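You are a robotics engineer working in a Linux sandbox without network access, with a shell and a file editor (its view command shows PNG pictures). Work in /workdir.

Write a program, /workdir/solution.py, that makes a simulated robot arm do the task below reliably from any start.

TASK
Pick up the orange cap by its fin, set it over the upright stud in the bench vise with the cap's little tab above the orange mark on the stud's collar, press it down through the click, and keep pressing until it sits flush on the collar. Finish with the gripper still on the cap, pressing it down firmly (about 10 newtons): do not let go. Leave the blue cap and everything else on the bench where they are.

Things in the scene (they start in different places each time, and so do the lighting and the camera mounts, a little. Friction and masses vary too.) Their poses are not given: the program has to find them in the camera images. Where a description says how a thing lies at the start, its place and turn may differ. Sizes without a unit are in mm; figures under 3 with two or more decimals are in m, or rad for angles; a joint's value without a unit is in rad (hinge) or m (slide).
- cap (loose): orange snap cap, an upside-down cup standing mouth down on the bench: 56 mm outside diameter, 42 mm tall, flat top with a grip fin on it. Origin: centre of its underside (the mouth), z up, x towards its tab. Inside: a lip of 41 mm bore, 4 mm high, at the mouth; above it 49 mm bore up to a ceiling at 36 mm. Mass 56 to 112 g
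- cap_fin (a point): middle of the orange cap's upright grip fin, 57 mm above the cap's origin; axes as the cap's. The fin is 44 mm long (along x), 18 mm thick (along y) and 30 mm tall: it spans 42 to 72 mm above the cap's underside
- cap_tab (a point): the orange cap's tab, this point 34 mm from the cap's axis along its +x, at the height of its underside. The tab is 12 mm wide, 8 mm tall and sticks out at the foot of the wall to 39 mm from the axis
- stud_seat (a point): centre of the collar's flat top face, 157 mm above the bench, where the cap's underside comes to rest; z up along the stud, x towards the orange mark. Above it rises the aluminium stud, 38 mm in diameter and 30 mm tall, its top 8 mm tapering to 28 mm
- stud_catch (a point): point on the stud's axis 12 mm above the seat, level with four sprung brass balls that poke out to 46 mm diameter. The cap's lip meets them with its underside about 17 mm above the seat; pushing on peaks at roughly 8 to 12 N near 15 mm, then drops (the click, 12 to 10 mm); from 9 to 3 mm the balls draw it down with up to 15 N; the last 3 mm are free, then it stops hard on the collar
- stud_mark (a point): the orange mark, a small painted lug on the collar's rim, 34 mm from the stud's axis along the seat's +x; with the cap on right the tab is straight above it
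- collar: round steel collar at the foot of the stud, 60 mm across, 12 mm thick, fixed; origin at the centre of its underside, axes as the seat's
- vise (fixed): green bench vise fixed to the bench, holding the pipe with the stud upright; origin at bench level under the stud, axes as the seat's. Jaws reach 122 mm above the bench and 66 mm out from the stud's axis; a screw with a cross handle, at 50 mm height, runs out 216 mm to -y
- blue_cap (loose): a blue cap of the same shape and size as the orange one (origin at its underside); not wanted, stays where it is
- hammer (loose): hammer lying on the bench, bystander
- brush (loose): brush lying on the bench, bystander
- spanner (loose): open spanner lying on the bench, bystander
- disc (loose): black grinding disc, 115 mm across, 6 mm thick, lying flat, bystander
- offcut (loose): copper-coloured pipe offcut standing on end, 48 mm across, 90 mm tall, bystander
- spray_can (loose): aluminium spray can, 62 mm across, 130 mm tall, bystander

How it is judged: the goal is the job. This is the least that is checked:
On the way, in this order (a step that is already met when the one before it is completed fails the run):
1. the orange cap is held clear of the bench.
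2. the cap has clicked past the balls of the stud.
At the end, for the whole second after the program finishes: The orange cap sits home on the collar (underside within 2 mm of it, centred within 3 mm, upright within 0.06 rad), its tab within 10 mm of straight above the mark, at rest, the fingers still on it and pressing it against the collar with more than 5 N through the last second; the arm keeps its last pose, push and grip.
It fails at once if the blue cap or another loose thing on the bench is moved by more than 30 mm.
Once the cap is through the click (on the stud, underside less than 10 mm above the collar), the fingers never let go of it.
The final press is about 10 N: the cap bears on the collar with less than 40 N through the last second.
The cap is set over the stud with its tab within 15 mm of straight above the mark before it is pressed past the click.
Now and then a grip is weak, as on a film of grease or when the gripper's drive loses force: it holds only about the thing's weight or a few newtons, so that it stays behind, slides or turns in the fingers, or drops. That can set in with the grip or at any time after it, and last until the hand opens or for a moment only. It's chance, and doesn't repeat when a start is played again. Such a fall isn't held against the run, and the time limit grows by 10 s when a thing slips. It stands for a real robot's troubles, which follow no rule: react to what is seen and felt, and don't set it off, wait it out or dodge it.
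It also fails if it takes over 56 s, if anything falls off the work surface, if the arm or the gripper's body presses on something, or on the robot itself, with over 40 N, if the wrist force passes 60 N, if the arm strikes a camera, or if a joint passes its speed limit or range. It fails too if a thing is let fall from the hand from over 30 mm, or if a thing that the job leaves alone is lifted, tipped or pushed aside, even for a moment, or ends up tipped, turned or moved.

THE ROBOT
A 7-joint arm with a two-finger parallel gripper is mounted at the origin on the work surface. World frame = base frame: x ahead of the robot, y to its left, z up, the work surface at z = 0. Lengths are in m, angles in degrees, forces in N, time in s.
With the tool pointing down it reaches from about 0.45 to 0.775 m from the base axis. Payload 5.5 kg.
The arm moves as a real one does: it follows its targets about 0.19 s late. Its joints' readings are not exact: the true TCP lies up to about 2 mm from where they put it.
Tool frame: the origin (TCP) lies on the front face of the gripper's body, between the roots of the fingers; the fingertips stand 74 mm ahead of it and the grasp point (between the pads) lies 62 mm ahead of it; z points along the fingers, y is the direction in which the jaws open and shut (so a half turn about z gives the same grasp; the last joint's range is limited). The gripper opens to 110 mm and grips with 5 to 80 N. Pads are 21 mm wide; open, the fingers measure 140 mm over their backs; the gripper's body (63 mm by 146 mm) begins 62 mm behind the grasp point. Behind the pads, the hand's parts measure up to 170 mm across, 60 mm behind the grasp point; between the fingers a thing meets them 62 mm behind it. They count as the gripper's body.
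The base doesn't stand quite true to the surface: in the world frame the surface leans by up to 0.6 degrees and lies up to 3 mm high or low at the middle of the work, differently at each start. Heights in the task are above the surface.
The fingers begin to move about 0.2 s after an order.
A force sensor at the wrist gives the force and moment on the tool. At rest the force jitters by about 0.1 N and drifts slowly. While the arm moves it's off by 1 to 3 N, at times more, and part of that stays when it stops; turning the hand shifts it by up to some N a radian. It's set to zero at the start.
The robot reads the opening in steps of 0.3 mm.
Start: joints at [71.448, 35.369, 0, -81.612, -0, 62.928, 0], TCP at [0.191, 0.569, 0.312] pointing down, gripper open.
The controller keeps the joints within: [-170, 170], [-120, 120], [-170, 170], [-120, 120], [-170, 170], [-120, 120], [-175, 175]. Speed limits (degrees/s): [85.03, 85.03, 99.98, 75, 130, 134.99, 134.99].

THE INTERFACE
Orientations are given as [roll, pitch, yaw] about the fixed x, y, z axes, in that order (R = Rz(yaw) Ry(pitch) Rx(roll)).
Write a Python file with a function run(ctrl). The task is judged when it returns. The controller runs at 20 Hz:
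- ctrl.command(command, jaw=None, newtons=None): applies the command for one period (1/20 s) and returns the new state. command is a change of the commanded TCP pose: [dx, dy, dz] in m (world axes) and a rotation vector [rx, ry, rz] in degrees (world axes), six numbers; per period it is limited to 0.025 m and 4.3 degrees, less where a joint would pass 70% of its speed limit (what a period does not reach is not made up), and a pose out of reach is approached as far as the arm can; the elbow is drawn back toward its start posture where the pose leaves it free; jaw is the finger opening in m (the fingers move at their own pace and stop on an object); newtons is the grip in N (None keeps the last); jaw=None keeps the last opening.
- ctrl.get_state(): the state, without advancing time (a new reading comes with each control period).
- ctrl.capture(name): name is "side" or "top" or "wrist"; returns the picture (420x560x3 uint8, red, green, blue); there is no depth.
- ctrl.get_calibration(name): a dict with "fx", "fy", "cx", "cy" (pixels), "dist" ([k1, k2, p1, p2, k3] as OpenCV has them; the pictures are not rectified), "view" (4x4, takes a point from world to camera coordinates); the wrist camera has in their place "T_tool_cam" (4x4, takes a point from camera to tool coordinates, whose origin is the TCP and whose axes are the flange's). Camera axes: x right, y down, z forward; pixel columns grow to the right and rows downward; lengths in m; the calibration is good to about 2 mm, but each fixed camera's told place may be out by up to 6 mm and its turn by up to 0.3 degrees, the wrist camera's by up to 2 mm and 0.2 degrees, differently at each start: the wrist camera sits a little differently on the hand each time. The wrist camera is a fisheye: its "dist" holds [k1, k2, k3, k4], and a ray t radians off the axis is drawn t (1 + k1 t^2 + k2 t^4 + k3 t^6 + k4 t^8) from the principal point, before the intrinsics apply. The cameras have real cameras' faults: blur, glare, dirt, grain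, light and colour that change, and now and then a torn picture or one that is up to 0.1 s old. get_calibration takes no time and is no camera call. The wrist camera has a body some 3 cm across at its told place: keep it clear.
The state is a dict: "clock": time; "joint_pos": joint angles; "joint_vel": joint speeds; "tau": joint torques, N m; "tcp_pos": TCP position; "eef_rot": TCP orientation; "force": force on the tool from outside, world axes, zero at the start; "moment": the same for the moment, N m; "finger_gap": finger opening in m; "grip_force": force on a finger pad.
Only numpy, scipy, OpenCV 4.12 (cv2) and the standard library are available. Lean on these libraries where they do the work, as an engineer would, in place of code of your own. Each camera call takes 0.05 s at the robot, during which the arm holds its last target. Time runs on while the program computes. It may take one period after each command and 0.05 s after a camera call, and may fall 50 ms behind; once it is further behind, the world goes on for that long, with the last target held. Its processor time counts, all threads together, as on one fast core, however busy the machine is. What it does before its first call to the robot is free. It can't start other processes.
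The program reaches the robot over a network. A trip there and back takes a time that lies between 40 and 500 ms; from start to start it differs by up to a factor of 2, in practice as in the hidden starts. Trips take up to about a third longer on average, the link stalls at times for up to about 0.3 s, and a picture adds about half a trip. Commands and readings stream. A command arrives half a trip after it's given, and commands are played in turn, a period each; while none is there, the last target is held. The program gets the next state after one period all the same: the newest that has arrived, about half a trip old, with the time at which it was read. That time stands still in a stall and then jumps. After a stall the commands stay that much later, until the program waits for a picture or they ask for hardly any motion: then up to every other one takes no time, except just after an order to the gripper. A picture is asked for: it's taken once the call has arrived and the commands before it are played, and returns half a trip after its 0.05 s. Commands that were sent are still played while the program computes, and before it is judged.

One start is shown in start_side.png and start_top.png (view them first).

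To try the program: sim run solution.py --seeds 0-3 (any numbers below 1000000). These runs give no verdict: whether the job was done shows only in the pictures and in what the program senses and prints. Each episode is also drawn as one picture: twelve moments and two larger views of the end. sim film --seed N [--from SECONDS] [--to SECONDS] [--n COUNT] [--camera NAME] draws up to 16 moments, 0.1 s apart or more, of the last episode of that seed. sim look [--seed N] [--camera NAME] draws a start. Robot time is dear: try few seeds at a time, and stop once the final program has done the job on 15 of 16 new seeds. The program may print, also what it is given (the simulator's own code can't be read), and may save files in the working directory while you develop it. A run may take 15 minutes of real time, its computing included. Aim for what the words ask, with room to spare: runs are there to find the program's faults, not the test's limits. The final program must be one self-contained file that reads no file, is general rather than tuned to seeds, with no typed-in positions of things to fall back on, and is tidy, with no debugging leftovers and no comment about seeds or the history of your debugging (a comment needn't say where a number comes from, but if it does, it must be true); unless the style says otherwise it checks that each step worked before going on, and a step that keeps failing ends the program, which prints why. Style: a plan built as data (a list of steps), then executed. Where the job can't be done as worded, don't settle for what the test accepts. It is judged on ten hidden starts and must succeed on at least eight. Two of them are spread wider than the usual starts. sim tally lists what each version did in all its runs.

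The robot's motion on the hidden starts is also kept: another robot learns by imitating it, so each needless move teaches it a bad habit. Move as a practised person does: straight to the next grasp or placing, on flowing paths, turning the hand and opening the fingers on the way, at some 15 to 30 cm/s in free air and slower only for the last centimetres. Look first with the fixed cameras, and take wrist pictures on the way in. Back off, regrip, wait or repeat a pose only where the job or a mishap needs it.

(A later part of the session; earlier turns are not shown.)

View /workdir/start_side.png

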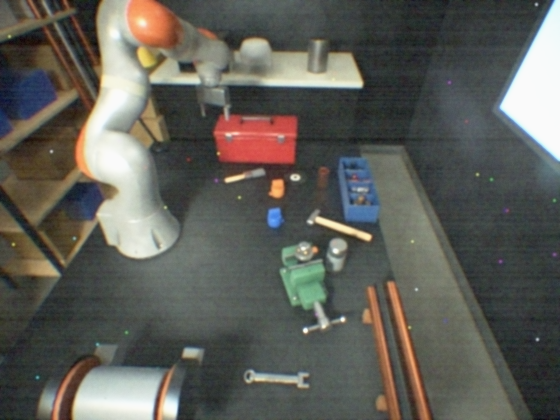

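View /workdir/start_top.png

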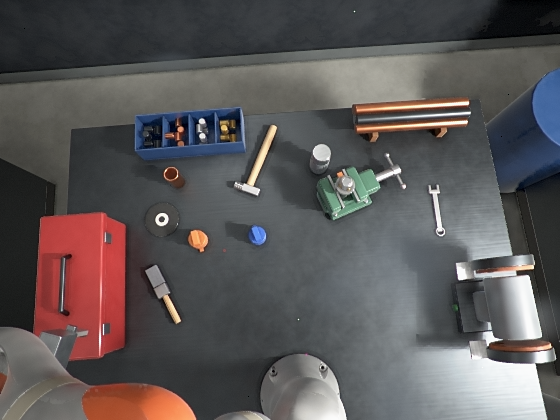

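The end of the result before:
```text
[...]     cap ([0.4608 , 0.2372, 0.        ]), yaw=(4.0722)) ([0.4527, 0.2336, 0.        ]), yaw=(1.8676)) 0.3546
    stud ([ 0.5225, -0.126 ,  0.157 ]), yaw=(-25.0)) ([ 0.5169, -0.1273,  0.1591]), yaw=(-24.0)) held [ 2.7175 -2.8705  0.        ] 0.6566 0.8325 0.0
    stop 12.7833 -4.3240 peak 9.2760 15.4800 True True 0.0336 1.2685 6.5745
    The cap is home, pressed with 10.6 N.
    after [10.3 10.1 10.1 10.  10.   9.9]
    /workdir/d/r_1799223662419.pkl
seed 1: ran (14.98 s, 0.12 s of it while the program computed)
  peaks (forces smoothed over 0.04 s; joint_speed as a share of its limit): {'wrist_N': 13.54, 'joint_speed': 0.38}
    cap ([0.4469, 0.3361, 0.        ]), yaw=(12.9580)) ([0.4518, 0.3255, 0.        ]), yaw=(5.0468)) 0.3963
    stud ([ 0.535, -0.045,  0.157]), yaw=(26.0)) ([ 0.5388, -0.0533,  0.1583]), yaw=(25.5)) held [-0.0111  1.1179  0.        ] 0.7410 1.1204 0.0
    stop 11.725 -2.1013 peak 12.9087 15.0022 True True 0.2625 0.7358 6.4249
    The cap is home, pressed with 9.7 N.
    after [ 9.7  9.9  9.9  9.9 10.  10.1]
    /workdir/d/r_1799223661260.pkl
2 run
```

```bash
cd /workdir; cp pics/$(ls -t pics | grep '_26.png' | head -1) m.png; cat solution.py; awk 'length>115' solution.py
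```

View /workdir/m.png

```text
"""Snap the orange cap onto the stud in the vise and keep pressing it on the collar.

The job is the list PLAN at the end of this file. Each step checks its own result; a step
that fails names the step to go back to. Lengths are in m, angles in degrees, forces in N.
"""
from collections import Counter, deque, namedtuple
from functools import cached_property

import cv2
import numpy as np
from scipy.interpolate import BSpline
from scipy.optimize import least_squares
from scipy.spatial.transform import Rotation

cv2.setNumThreads(1)

MM = 0.001
UP = np.array([0.0, 0.0, 1.0])

# The parts.
CAP_RADIUS, CAP_HEIGHT = 28 * MM, 42 * MM
FIN_THICKNESS, FIN_MIDDLE, FIN_TOP = 18 * MM, 57 * MM, 72 * MM
SEAT_HEIGHT, STUD_HEIGHT, JAW_HEIGHT = 157 * MM, 30 * MM, 122 * MM
REACH = (0.3, 0.82)  # distances from the base axis between which a cap is looked for

Pose = namedtuple("Pose", "pos yaw")


def wrap(angle):
    return (angle + 180.0) % 360.0 - 180.0


def turn(yaw):
    return Rotation.from_euler("z", yaw, degrees=True).as_matrix()


def bearing(point):
    return np.degrees(np.arctan2(point[..., 1], point[..., 0]))


def at_height(point, z):
    return np.array([point[0], point[1], z])


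# ---------------------------------------------------------------------------- seeing

Photo = namedtuple("Photo", "image calibration camera_to_world")


class PlanView:
    """A square of a photo, redrawn to scale as it falls on the level plane through `centre`."""

    def __init__(self, photo, centre, half_width, pixel):
        cal, pose = photo.calibration, photo.camera_to_world
        self.eye, self.pixel, self.z = pose[:3, 3], pixel, centre[2]
        self.corner = np.asarray(centre[:2]) - half_width
        size = (int(2 * half_width / pixel),) * 2
        focal = (self.eye[2] - self.z) / pixel
        u, v = (self.eye[:2] - self.corner) / pixel
        lens = np.array([[cal["fx"], 0, cal["cx"]], [0, cal["fy"], cal["cy"]], [0, 0, 1]])
        plan = np.array([[focal, 0, u], [0, -focal, v], [0, 0, 1]])
        look_down = np.diag([1.0, -1.0, -1.0]) @ pose[:3, :3]
        model = cv2.fisheye if "T_tool_cam" in cal else cv2
        maps = model.initUndistortRectifyMap(lens, np.asarray(cal["dist"], float), look_down, plan,
                                             size, cv2.CV_32FC1)
        self.native = (self.eye[2] - self.z) / cal["fx"]
        image = cv2.remap(photo.image, *maps, cv2.INTER_LINEAR).astype(np.float32)
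        image = cv2.GaussianBlur(image, (0, 0), 0.6 * self.native / pixel)
        grey = np.median(photo.image[100:320:4, 140:420:4].reshape(-1, 3), axis=0) + 20.0
        balance = (grey.mean() / grey).astype(np.float32)
        self.red, self.green, self.blue = cv2.split(image * balance)

    def to_pixels(self, points):
        scale = (self.eye[2] - self.z) / (self.eye[2] - points[..., 2:])
        return (self.eye[:2] + (points[..., :2] - self.eye[:2]) * scale - self.corner) / self.pixel

    def to_world(self, pixels, z):
        scale = (self.eye[2] - z) / (self.eye[2] - self.z)
        offset = self.corner + np.asarray(pixels) * self.pixel - self.eye[:2]
        return at_height(self.eye[:2] + offset * scale, z)

    def orange(self):
        return self.red - self.blue

    def greenness(self):
        return (self.green - np.maximum(self.red, (self.red + self.blue) / 2)).clip(0)

    @cached_property
    def channels(self):
        """Brightness and three colour measures, scaled so that a clear edge is a step of about 1."""
        light = (self.red + self.green + self.blue) / 3 + 30
        return {"bright": 3 * np.log(light),
                "green": 5 * self.greenness() / light,
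                "orange": 5 * self.orange().clip(0) / light,
                "warm": 12 * (self.red - (self.green + self.blue) / 2) / light}

    def sample(self, channel, points, shifts):
        """A channel at world points (columns), for each of a list of level shifts of them (rows)."""
        pixels = self.to_pixels(points).astype(np.float32)
        gain = ((self.eye[2] - self.z) / (self.eye[2] - points[:, 2]) / self.pixel).astype(np.float32)
        us, vs = (pixels[:, i] + shifts[:, i:i + 1] * gain for i in (0, 1))
        return cv2.remap(self.channels[channel], us, vs, cv2.INTER_LINEAR)


def arc(radius, z, angles):
    """Points on a level circle, and their outward normals."""
    normals = turn(np.asarray(angles, float)[:, None])[:, :, 0]
    return radius * normals + z * UP, normals


def box(xs, ys, zs):
    return np.array([(x, y, z) for x in xs for y in ys for z in zs]) * MM


CAP_SOLIDS = (np.vstack([arc(CAP_RADIUS, z, range(0, 360, 12))[0] for z in (0, CAP_HEIGHT)]),
              box((-22, 22), (-9, 9), (42, 72)),
              box((26, 39), (-6, 6), (0, 8)))
TAB_TOP = box((32, 34, 36), (-3, 0, 3), (8,))


def outside_cap(view, pixels, pos, rot):
    """How far (m) each pixel lies outside the outline of a cap at this pose; negative inside."""
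    distances = []
    for solid in CAP_SOLIDS:
        corners = view.to_pixels(solid @ rot.T + pos)
        hull = corners[cv2.convexHull(corners.astype(np.float32), returnPoints=False)[:, 0]]
        sides = np.roll(hull, -1, axis=0) - hull
        normals = np.c_[sides[:, 1], -sides[:, 0]] / (np.hypot(*sides.T)[:, None] + 1e-9)
        distances.append((pixels @ normals.T - (hull * normals).sum(1)).max(1))
    return np.min(distances, axis=0) * view.pixel


def orange_patch(view, near, level):
    """Mask of what is orange (above a share `level` of the peak), and the outline nearest a point."""
    orange = view.orange() / np.sqrt(view.red + 20)
    ground, peak = np.percentile(orange[::3, ::3], (40, 96))
    mask = (orange > ground + max(level * (peak - ground), 0.5)).astype(np.uint8)
    patches = [c for c in cv2.findContours(mask, cv2.RETR_EXTERNAL, cv2.CHAIN_APPROX_NONE)[0]
               if cv2.contourArea(c) * view.pixel ** 2 > (25 * MM) ** 2]
    if not patches:
        return mask, None
    spot = tuple(map(float, view.to_pixels(near)))
    patch = max(patches, key=lambda c: cv2.pointPolygonTest(c, spot, True))[:, 0]
    return mask, patch[::max(1, len(patch) // 100)].astype(float)


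def fit_cap_outline(view, mask, outline, z):
    """The standing cap that best explains an orange outline, as (misfit in camera pixels, pose)."""
    def gaps(p):
        x, y, yaw, bloom = p
        distance = outside_cap(view, outline, np.array([x, y, z]), turn(yaw)) - bloom
        return np.append(distance, 4 * bloom) / view.native

    def misfit(p):
        tab = view.to_pixels(TAB_TOP @ turn(p[2]).T + (p[0], p[1], z)).round().astype(int).clip(0, len(mask) - 1)
        return np.abs(gaps(p)).clip(0, 3).mean() + 0.5 * (1 - mask[tab[:, 1], tab[:, 0]].mean())

    def refine(x, y, yaw):
        return least_squares(gaps, (x, y, yaw, 0), loss="cauchy", max_nfev=7, ftol=1e-2, x_scale="jac").x

    moments = cv2.moments(outline.astype(np.float32))
    x, y, _ = view.to_world(np.array([moments["m10"], moments["m01"]]) / moments["m00"], z + 0.6 * CAP_HEIGHT)
    yaws = np.arange(0.0, 360.0, 15.0)
    costs = np.array([misfit((x, y, yaw, 0)) for yaw in yaws])
    dips = np.flatnonzero((costs <= np.roll(costs, 1)) & (costs <= np.roll(costs, -1)))
    best = min((refine(x, y, yaws[i]) for i in dips[np.argsort(costs[dips])[:3]]), key=misfit)
    best = min(best, refine(best[0], best[1], best[2] + 180), key=misfit)
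    return misfit(best), Pose(np.array([best[0], best[1], z]), wrap(best[2]))


def fit_standing_cap(photo, near):
    """Pose of a cap standing near a point, and its misfit. Glare, flare and shade each
    call for another level of orange, so several are tried."""
    middle = near + UP * CAP_HEIGHT / 2
    view = PlanView(photo, middle, 75 * MM, 0.7 * MM)
    best = (np.inf, None)
    for level in (0.27, 0.45, 0.13):
        mask, outline = orange_patch(view, middle, level)
        if outline is not None and best[0] > 0.5:
            best = min(best, fit_cap_outline(view, mask, outline, near[2]), key=lambda fit: fit[0])
    return best[1], best[0]


def bench_view(photo, z):
    return PlanView(photo, (0.5, 0.0, z), 0.55, 4 * MM)


def orange_spots(photo, count=3):
    """Places within reach that look most like a cap-sized orange disc, with their strengths."""
    view = bench_view(photo, CAP_HEIGHT / 2)
    radius = np.hypot(*np.mgrid[-14:15, -14:15]) * view.pixel
    disc, ring = radius < 0.9 * CAP_RADIUS, (radius > 1.5 * CAP_RADIUS) & (radius < 2 * CAP_RADIUS)
    orange = np.minimum(view.orange(), 5 * (view.green - view.blue)).clip(0) * view.red / 255
    score = cv2.filter2D(orange, -1, (disc / disc.sum() - 2 * ring / ring.sum()).astype(np.float32))
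    ys, xs = np.indices(score.shape) * view.pixel + view.corner[::-1, None, None]
    score[(np.hypot(xs, ys) < REACH[0]) | (np.hypot(xs, ys) > REACH[1])] = 0
    for _ in range(count):
        _, strength, _, pixel = cv2.minMaxLoc(score)
        if strength < 5:
            return
        yield at_height(view.to_world(pixel, view.z), 0.0), strength
        cv2.circle(score, pixel, 15, 0, -1)


def line(start, end, outward, count):
    """Points from `start` to `end` (in mm), each with the same level normal."""
    return np.linspace(start, end, count) * MM, np.tile((*outward, 0.0), (count, 1))


def edge_model(edges):
    """Group (channel, weight, points, normals) by channel. It falls along the normal if weight > 0."""
    return {name: (np.concatenate([np.full(len(e[2]), e[1], np.float32) for e in edges if e[0] == name]),
                   np.vstack([e[2] for e in edges if e[0] == name]),
                   np.vstack([e[3] for e in edges if e[0] == name]))
            for name in sorted({e[0] for e in edges})}


def vise_model():
    """Stud top, collar, mark, jaws and steel jaw plates, in the seat's frame."""
    jaw = (JAW_HEIGHT - SEAT_HEIGHT) / MM
    edges = [("bright", 1.5, *arc(14 * MM, STUD_HEIGHT, range(0, 360, 15))),
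             ("green", -0.5, *arc(30 * MM, -4 * MM, range(0, 360, 24))),
             ("orange", 1.5, *line((43, -4, -2), (43, 4, -2), (1, 0), 3)),
             ("orange", 1.5, *line((30, -4, -2), (30, 4, -2), (-1, 0), 3))]
    for y in (-1, 1):
        edges += [("orange", 1.5, *line((33, 8 * y, -2), (40, 8 * y, -2), (0, y), 3)),
                  ("green", 0.5, *line((-45, 61 * y, jaw), (45, 61 * y, jaw), (0, y), 6))]
        for x in (-1, 1):
            edges += [("green", 0.7, *line((32 * x, 30 * y, jaw), (50 * x, 30 * y, jaw), (0, -y), 3)),
                      ("green", 0.5, *line((52 * x, 36 * y, jaw), (52 * x, 56 * y, jaw), (x, 0), 3)),
                      ("bright", 0.5, *line((36 * x, 29 * y, jaw), (52 * x, 29 * y, jaw), (0, y), 3)),
                      ("bright", 0.5, *line((36 * x, 21 * y, jaw), (52 * x, 21 * y, jaw), (0, -y), 3))]
    return edge_model(edges)


def held_wall_edges(eye):
    """The part of the held cap's wall that the fingers leave in view from `eye`, less the tab's place."""
    spread = np.degrees(np.arccos(CAP_RADIUS / np.hypot(*eye[:2])))
    tangents = bearing(eye) + np.array([-spread, spread])
    mouth = np.linspace(*tangents, 24)
    edges = [arc(CAP_RADIUS, z, tangents) for z in np.linspace(0.1, 0.9, 7) * CAP_HEIGHT]
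    return [("warm", 1.0, *edge) for edge in edges + [arc(CAP_RADIUS, 0.0, mouth[np.abs(mouth) > 17])]]


TAB_EDGES = [("warm", 1.0, *line((39, -4, 3), (39, 4, 3), (1, 0), 8)),
             *(("warm", 1.0, *line((31, 6 * y, 4), (37, 6 * y, 4), (0, y), 5)) for y in (-1, 1))]
JAW_TOPS = box((-42, -14, 14, 42), (-52, -40, 40, 52), ((JAW_HEIGHT - SEAT_HEIGHT) / MM,))
VISE = vise_model()

# Grid searches, coarse to fine: (reach, step, yaw reach, yaw step) in mm and degrees.
WIDE_SEARCH = ((85, 5, 180, 10), (6, 1.5, 9, 3), (1.5, 0.5, 3, 1))
NEAR_SEARCH = ((18, 2, 6, 3), (2, 0.5, 3, 1))
FINE_SEARCH = ((1.25, 0.25, 0.5, 0.5),)
HELD_SEARCH = ((15, 1, 0, 1), (1, 0.25, 0, 1))


def fit_model(view, model, guess, stages, green_at=None):
    """The pose near a guess at which a model's edges match the view best, and that match (0 to 1).

    Poses at which the model's points `green_at` do not look green are marked down.
    """
    total = sum(np.abs(weights).sum() for weights, _, _ in model.values())
    for reach, step, yaw_reach, yaw_step in stages:
        steps = np.arange(-reach, reach + step / 2, step) * MM
        shifts = np.stack(np.meshgrid(steps, steps), -1).reshape(-1, 2).astype(np.float32)
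        yaws = guess.yaw + np.arange(-yaw_reach, yaw_reach + yaw_step / 2, yaw_step)
        straddle = max(1.2 * view.native, step * MM)
        scores = np.zeros((len(yaws), len(shifts)))
        for row, rot in zip(scores, turn(yaws[:, None])):
            for name, (weights, points, normals) in model.items():
                inner, outer = (view.sample(name, (points + way * normals) @ rot.T + guess.pos, shifts)
                                for way in (-straddle, straddle))
                row += ((inner - outer) / (1 + np.abs(inner - outer))) @ weights
            if green_at is not None:
                green = (view.sample("green", green_at @ rot.T + guess.pos, shifts) / 0.4).clip(0.15, 1)
                row *= np.minimum(green.mean(1) / 0.7, 1)
        i, j = np.unravel_index(scores.argmax(), scores.shape)
        guess = Pose(guess.pos + (*shifts[j], 0.0), wrap(yaws[i]))
    return guess, scores.max() / total


def green_spot(photo):
    """Where the biggest green thing on the bench is."""
    view = bench_view(photo, 0.6 * JAW_HEIGHT)
    green = view.greenness()
    green = (green - np.median(green) - 3).clip(0, 30)
    return view.to_world(cv2.minMaxLoc(cv2.GaussianBlur(green, (0, 0), 45 * MM / view.pixel))[3], view.z)


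def find_seat(photo, near=None):
    """Search widely, at every yaw, around a point or else around the biggest green thing."""
    guess = Pose(at_height(green_spot(photo) if near is None else near, SEAT_HEIGHT), 0.0)
    return fit_model(PlanView(photo, guess.pos, 180 * MM, 1 * MM), VISE, guess, WIDE_SEARCH, JAW_TOPS)


def refine_seat(photo, guess):
    """The seat near a guess. Heights along the line of sight are weighed by how well its size fits."""
    guess = Pose(at_height(guess.pos, SEAT_HEIGHT), guess.yaw)
    view = PlanView(photo, guess.pos, 115 * MM, 1 * MM)
    seat, _ = fit_model(view, VISE, guess, NEAR_SEARCH)
    sight = (view.eye - seat.pos) / (view.eye[2] - seat.pos[2])
    rises = np.arange(-6, 7, 3) * MM
    poses, matches = zip(*(fit_model(view, VISE, Pose(seat.pos + rise * sight, seat.yaw), FINE_SEARCH)
                           for rise in rises))
    weights = np.exp(np.array(matches) / 0.01 - np.abs(rises) / (3 * MM))
    pos = np.average([pose.pos for pose in poses], axis=0, weights=weights)
    return Pose(pos, poses[weights.argmax()].yaw), max(matches)


def fit_held_cap(photo, expected, tab_in_view):
    """Where the cap hangs (given its expected place and the hand's yaw), how well its wall
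    matches, and how well a tab on the camera's side does, as a share of that."""
    view = PlanView(photo, expected.pos, 65 * MM, 0.6 * MM)
< truncated lines 314-473 >
...     self.arm = Arm(ctrl)
        self.cap = self.seat = self.overview = None
        self.seat_is_sure = False
        self.false_caps = []
        self.look_side = 1       # -1: look at the stud from its far side
        self.half_turn = 0.0     # the hand's yaw less the cap's
        self.hold = -HANG * UP   # from the TCP to the held cap's underside
        self.tare = np.zeros(3)

    # Finding things.

    def find_vise(self):
        self.overview = self.arm.photo("top")
        self.seat, match = find_seat(self.overview)
        self.seat_is_sure = match > SURE_MATCH
        if not self.seat_is_sure:
            side = self.arm.photo("side")
            match, self.seat = max(
                ((refine_seat(self.overview, seat)[1] + refine_seat(side, seat)[1], seat)
                 for seat in (self.seat, find_seat(side)[0])), key=lambda option: option[0])
            if match < FAIR_MATCH:
                raise Setback("no fixed camera shows the vise")

    def cap_sightings(self, name, photo):
        """Standing caps that a photo may show, as (doubt, pose)."""
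        spots = list(orange_spots(photo))
        for spot, strength in spots:
            if apart(spot, self.seat.pos) > 85 * MM and all(apart(spot, p) > 40 * MM for p in self.false_caps):
                cap, misfit = fit_standing_cap(photo, spot)
                if misfit < MISFIT_LIMITS[name]:
                    yield misfit / MISFIT_LIMITS[name] * spots[0][1] / strength, cap

    def find_cap(self):
        """Take the first clear sighting, else the best of all cameras."""
        overview, self.overview, sightings = self.overview, None, []
        if overview is None:
            self.arm.jaw = OPENING
            self.arm.wait(0.4)
        for name in ("top", "side") if overview else ("wrist", "top", "side"):
            photo = overview if overview and name == "top" else self.arm.photo(name)
            for doubt, self.cap in self.cap_sightings(name, photo):
                if doubt < 0.55:
                    return
                sightings.append((doubt, self.cap))
        if not sightings:
            raise Setback("no camera shows the orange cap standing free on the bench")
        self.cap = min(sightings, key=lambda sighting: sighting[0])[1]

    def look_point(self, hand_yaw):
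        """Where the hand passes the stud on its way from the cap's place, with the stud in the camera's view."""
        side = self.look_side * wrap(bearing(self.cap.pos - self.seat.pos) - hand_yaw)
        direction = turn(hand_yaw + np.copysign(max(abs(side), 95.0), side))[:, 0]
        return at_height(self.seat.pos + STUD_LOOK_OFFSET * direction, CARRY_HEIGHT)

    def grasp_yaw(self):
        """Of the two grasps on the fin, choose the one that reaches the mark with the least turning."""
        options = []
        for half_turn in (0.0, 180.0):
            pick, pick_excess = within_range(self.cap.yaw + half_turn, self.cap.pos)
            place, place_excess = within_range(self.seat.yaw + half_turn, self.seat.pos)
            look_excess = abs(place - bearing(self.look_point(place))) - WRIST_RANGE
            doubt = 0.0 if self.seat_is_sure else abs(place - bearing(self.seat.pos)) - 120
            turning = abs(pick - self.arm.target_yaw) + abs(place - pick)
            options.append((turning + 20 * pick_excess + 100 * max(place_excess, look_excess, doubt),
                            pick, half_turn))
        _, pick, self.half_turn = min(options)
        return pick

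    def place_yaw(self):
        yaw, excess = within_range(self.seat.yaw + self.half_turn, self.seat.pos)
        if excess > 8:
            raise Setback("the wrist cannot turn the tab to the mark")
        return yaw

    # Picking the cap up.

    def reach(self):
        arm, goal = self.arm, at_height(self.cap.pos, CAP_LOOK_HEIGHT)
        arm.jaw, arm.grip = OPENING, GRIP
        above = at_height(goal, min(TRAVEL_HEIGHT, CAP_LOOK_HEIGHT + apart(goal, arm.target)))
        arm.sweep([at_height((arm.target + goal) / 2, max(arm.target[2], above[2])), above, goal],
                  self.grasp_yaw(), turning=(0.0, 0.92), arrival=20 * MM)

    def sight_cap(self):
        arm = self.arm
        cap, misfit = fit_standing_cap(arm.photo("wrist"), self.cap.pos)
        if misfit > MISFIT_LIMITS["wrist"]:  # glare moves with the point of view
            arm.sweep([arm.target + turn(arm.target_yaw) @ (0.0, 30 * MM, 20 * MM)])
            arm.settle(5 * MM)
            cap, misfit = fit_standing_cap(arm.photo("wrist"), self.cap.pos)
        if misfit > MISFIT_LIMITS["wrist"]:
            self.false_caps.append(self.cap.pos)
            raise Setback("what is under the hand is not a standing cap")
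        self.cap = cap
        if apart(cap.pos, arm.target) > 45 * MM or abs(self.grasp_yaw() - arm.target_yaw) > 35:
            raise Setback("the cap stands otherwise than it seemed from afar", "reach over the cap")

    def close_on_fin(self):
        arm = self.arm
        arm.jaw = 0.0
        arm.wait(1.2, until=lambda: arm.state["grip_force"] > 0.5 * GRIP and arm.gap < FIN_THICKNESS + 1 * MM)
        return abs(arm.gap - FIN_THICKNESS) < 2 * MM

    def grasp(self):
        arm, goal = self.arm, self.cap.pos + HANG * UP
        unloaded = arm.state["force"][2]

        def touching():
            return arm.state["force"][2] - unloaded > 9

        arm.sweep([goal + 55 * MM * UP, goal + 30 * MM * UP, goal], self.grasp_yaw(), turning=(0.0, 0.6),
                  speed=0.18, unless=touching)
        arm.settle(3 * MM, unless=touching)
        if touching():
            arm.tick((arm.pos[2] + 2 * MM - arm.target[2]) * UP)
            arm.wait(0.3)
        if np.linalg.norm(arm.target - goal) > 10 * MM or not self.close_on_fin():
            arm.jaw = OPENING
            arm.wait(0.4)
            arm.sweep([at_height(arm.target, CAP_LOOK_HEIGHT)])
            raise Setback("the fingers did not get hold of the fin")

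    def check_held(self):
        if self.arm.gap < FIN_THICKNESS - 4 * MM:
            raise Setback("the cap slipped out of the fingers", "find the cap")

    # Bringing it to the stud.

    def carry(self):
        arm, yaw = self.arm, self.place_yaw()
        goal = self.look_point(yaw)
        lifted = arm.target + 0.7 * (goal[2] - arm.target[2]) * UP
        arm.sweep([lifted, at_height((arm.target + goal) / 2, goal[2]), goal], yaw, turning=(0.12, 0.95),
                  unless=self.check_held)
        if not arm.settle(5 * MM, unless=self.check_held):
            raise Setback("the arm fell short of the stud")

    def locate_stud(self, photo):
        """The seat in a wrist photo. A faint match will do only where the fixed cameras agree with it."""
        seat, match = refine_seat(photo, self.seat)
        if self.seat_is_sure and match > LEAST_MATCH:
            return seat
        for near in (self.seat.pos, None):
            other, other_match = refine_seat(photo, find_seat(photo, near)[0])
            if other_match > max(match, FAIR_MATCH):
                seat, match = other, other_match
            if match > SURE_MATCH:
                break
        return seat if match > 1.5 * LEAST_MATCH else None

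    def sight_stud(self):
        """One wrist photo shows both stud and held cap, so the camera's mounting error drops out."""
        arm = self.arm
        photo = arm.photo("wrist")
        self.check_held()
        self.tare = np.array(arm.state["force"])
        tcp = (photo.camera_to_world @ np.linalg.inv(photo.calibration["T_tool_cam"]))[:3, 3]
        held, match, tab_share = fit_held_cap(photo, Pose(tcp - HANG * UP, arm.yaw), not self.half_turn)
        seat = self.locate_stud(photo)
        if seat is None or match < 0.25:
            self.look_side = -self.look_side
            raise Setback("the wrist camera does not show both stud and cap; trying the other side")
        surprise = apart(seat.pos, self.seat.pos) > 30 * MM or abs(wrap(seat.yaw - self.seat.yaw)) > 25
        self.seat, self.seat_is_sure, self.hold = seat, True, held.pos - tcp
        if surprise:
            raise Setback("the stud stands otherwise than it seemed from afar")
        if tab_share > 0.75 if self.half_turn else tab_share < 0.3:
            self.half_turn = 180.0 - self.half_turn
            raise Setback("the tab is at the other end of the fin")

    def set_over(self):
        arm, yaw = self.arm, self.place_yaw()
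        self.hold = turn(yaw - arm.target_yaw) @ self.hold
        goal = self.seat.pos + ENTRY * UP - self.hold
        above = at_height(goal, max(arm.target[2], goal[2] + 12 * MM))
        arm.sweep([at_height((arm.target + above) / 2, above[2]), above, above, goal], yaw, turning=(0.0, 0.7),
                  speed=0.2, arrival=ENTRY_SPEED, unless=self.check_held)

    # Pressing it on.

    def feel(self):
        """The force on the cap: its upward part and the size of its sideways part."""
        force = self.arm.state["force"] - self.tare
        return force[2], np.hypot(*force[:2])

    def height(self):
        """How far above the seat the cap's underside is, if it has not slid since it was seen."""
        return self.arm.pos[2] + self.hold[2] - self.seat.pos[2]

    def push(self, speed):
        """One period of pushing down while giving way sideways. Stands still on a stale reading."""
        arm = self.arm
        self.check_held()
        if arm.history[-1]["clock"] == arm.history[-2]["clock"]:
            arm.tick()
            return
        side = (arm.mean_force(2) - self.tare)[:2]
        size = np.linalg.norm(side)
        give = side * SIDE_YIELD * np.clip(size - 1.2, 0, 20) / max(size, 1e-6)
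        arm.tick(np.append(give, -speed) * PERIOD)

    def lean_with(self, newtons):
        """On a hard stop, set the target to the depth that gives this force, and let the arm settle."""
        arm = self.arm
        depth = arm.pos[2] + self.feel()[0] / CONTACT_STIFFNESS - newtons / TOTAL_STIFFNESS
        arm.tick((depth - arm.target[2]) * UP)
        for _ in range(7):
            self.push(0.0)

    def mend_grip(self):
        """If the cap has shifted or swung in the fingers, rest it on the balls and take the fin afresh."""
        arm = self.arm
        if apart(self.hold, np.zeros(3)) < 7 * MM:
            return
        print("The cap has shifted in the fingers; taking a new grip on the stud.")
        while self.height() > BALLS + 7 * MM and self.feel()[0] < 5:
            self.push(0.6 * ENTRY_SPEED)
        arm.tick(arm.pos - arm.target)
        arm.jaw = OPENING
        arm.wait(1.0, until=lambda: arm.gap > OPENING - 8 * MM)
        along_fin = turn(arm.target_yaw)[:, 0]
        self.hold = self.hold - (self.hold @ along_fin) * along_fin
        arm.sweep([self.seat.pos + BALLS * UP - self.hold], speed=0.05)
        arm.settle(1.5 * MM)
        if not self.close_on_fin():
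            raise Setback("the cap is not on the stud", "find the cap")

    def press_home(self):
        """Down the stud and through the click, creeping wherever the hard stop may be near.

        The click's peak and the balls' pull each tell how far the cap can still go (`floor`).
        A stop counts as the collar if the pull was felt before it. With a slipping grip the
        pull is not felt, and a stop must then withstand more than the balls can.
        """
        arm = self.arm
        floor = arm.pos[2] - self.height() + 5 * MM
        peak, peak_z, clicked, drawn, testing = 0.0, 0.0, False, False, False
        while self.height() > (-16 * MM if clicked else -2 * MM):
            (up, sideways), z = self.feel(), arm.pos[2]
            if not clicked and up - sideways > peak:
                peak, peak_z = up - sideways, z
            if not clicked and peak > 4.5 and up < min(0.5 * peak, 4.0) and peak_z - z > 2 * MM:
                clicked, floor = True, peak_z - CLICK_PEAK + 1 * MM
            if up < -3.5 and (clicked or self.height() < BALLS):
                floor = min(floor, z - PULL_END) if clicked else z - PULL_END
                clicked, drawn, testing = True, True, False
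            if up > (BALLS_MOST if testing or not clicked else 6.0):
                self.lean_with(PRESS)
                if clicked and not (drawn or testing):
                    testing = True
                elif drawn or self.height() < BALLS - 3 * MM:
                    return
                else:
                    break
            if testing or arm.target[2] < floor:
                self.push(CREEP)
            else:
                speed = DRAWN_SPEED if clicked else ENTRY_SPEED
                self.push(speed * np.clip(1.5 - sideways / 7, 0.15, 1.0))
        arm.sweep([at_height(arm.target, CARRY_HEIGHT)], speed=0.1, unless=self.check_held)
        raise Setback("the cap did not go down the stud")

    def keep_pressing(self):
        """Trim the push until it holds steady near PRESS; follow the fin down if it slides."""
        recent, short_for = deque(maxlen=8), 0.0
        for _ in range(round(20 / PERIOD)):
            up = self.feel()[0]
            recent.append(up)
            if len(recent) == recent.maxlen and -1.0 < np.mean(recent) - PRESS < 2.0 and np.ptp(recent) < 1.5:
                print(f"The cap is home, pressed with {up:.1f} N.")
                return
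            short_for = short_for + PERIOD if up < PRESS - 1.0 else 0.0
            if up > PRESS + 8:
                self.lean_with(PRESS)
            else:
                self.push(min(CREEP, (1.5 + 2 * short_for ** 2) * (PRESS - up) / TOTAL_STIFFNESS))
        raise Setback("the press does not hold steady")


Step = namedtuple("Step", "name action on_failure tries")

PLAN = [
    Step("find the vise", Job.find_vise, "find the vise", 4),
    Step("find the cap", Job.find_cap, "find the cap", 3),
    Step("reach over the cap", Job.reach, "find the cap", 3),
    Step("sight the cap", Job.sight_cap, "find the cap", 4),
    Step("grasp the fin", Job.grasp, "sight the cap", 3),
    Step("carry to the stud", Job.carry, "carry to the stud", 4),
    Step("sight the stud", Job.sight_stud, "carry to the stud", 4),
    Step("set over the stud", Job.set_over, "carry to the stud", 3),
    Step("mend the grip", Job.mend_grip, "find the cap", 2),
    Step("press home", Job.press_home, "carry to the stud", 3),
    Step("keep pressing", Job.keep_pressing, "keep pressing", 1),
]


def run(ctrl):
    job, names, failures = Job(ctrl), [step.name for step in PLAN], Counter()
    index = 0
    while index < len(PLAN):
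        step = PLAN[index]
        try:
            step.action(job)
            index += 1
        except Setback as setback:
            failures[step.name] += 1
            print(f"{job.arm.state['clock']:.1f} s, {step.name}: {setback}")
            if failures[step.name] >= step.tries:
                print(f"Stopping: '{step.name}' keeps failing.")
                return
            index = names.index(setback.resume or step.on_failure)
```

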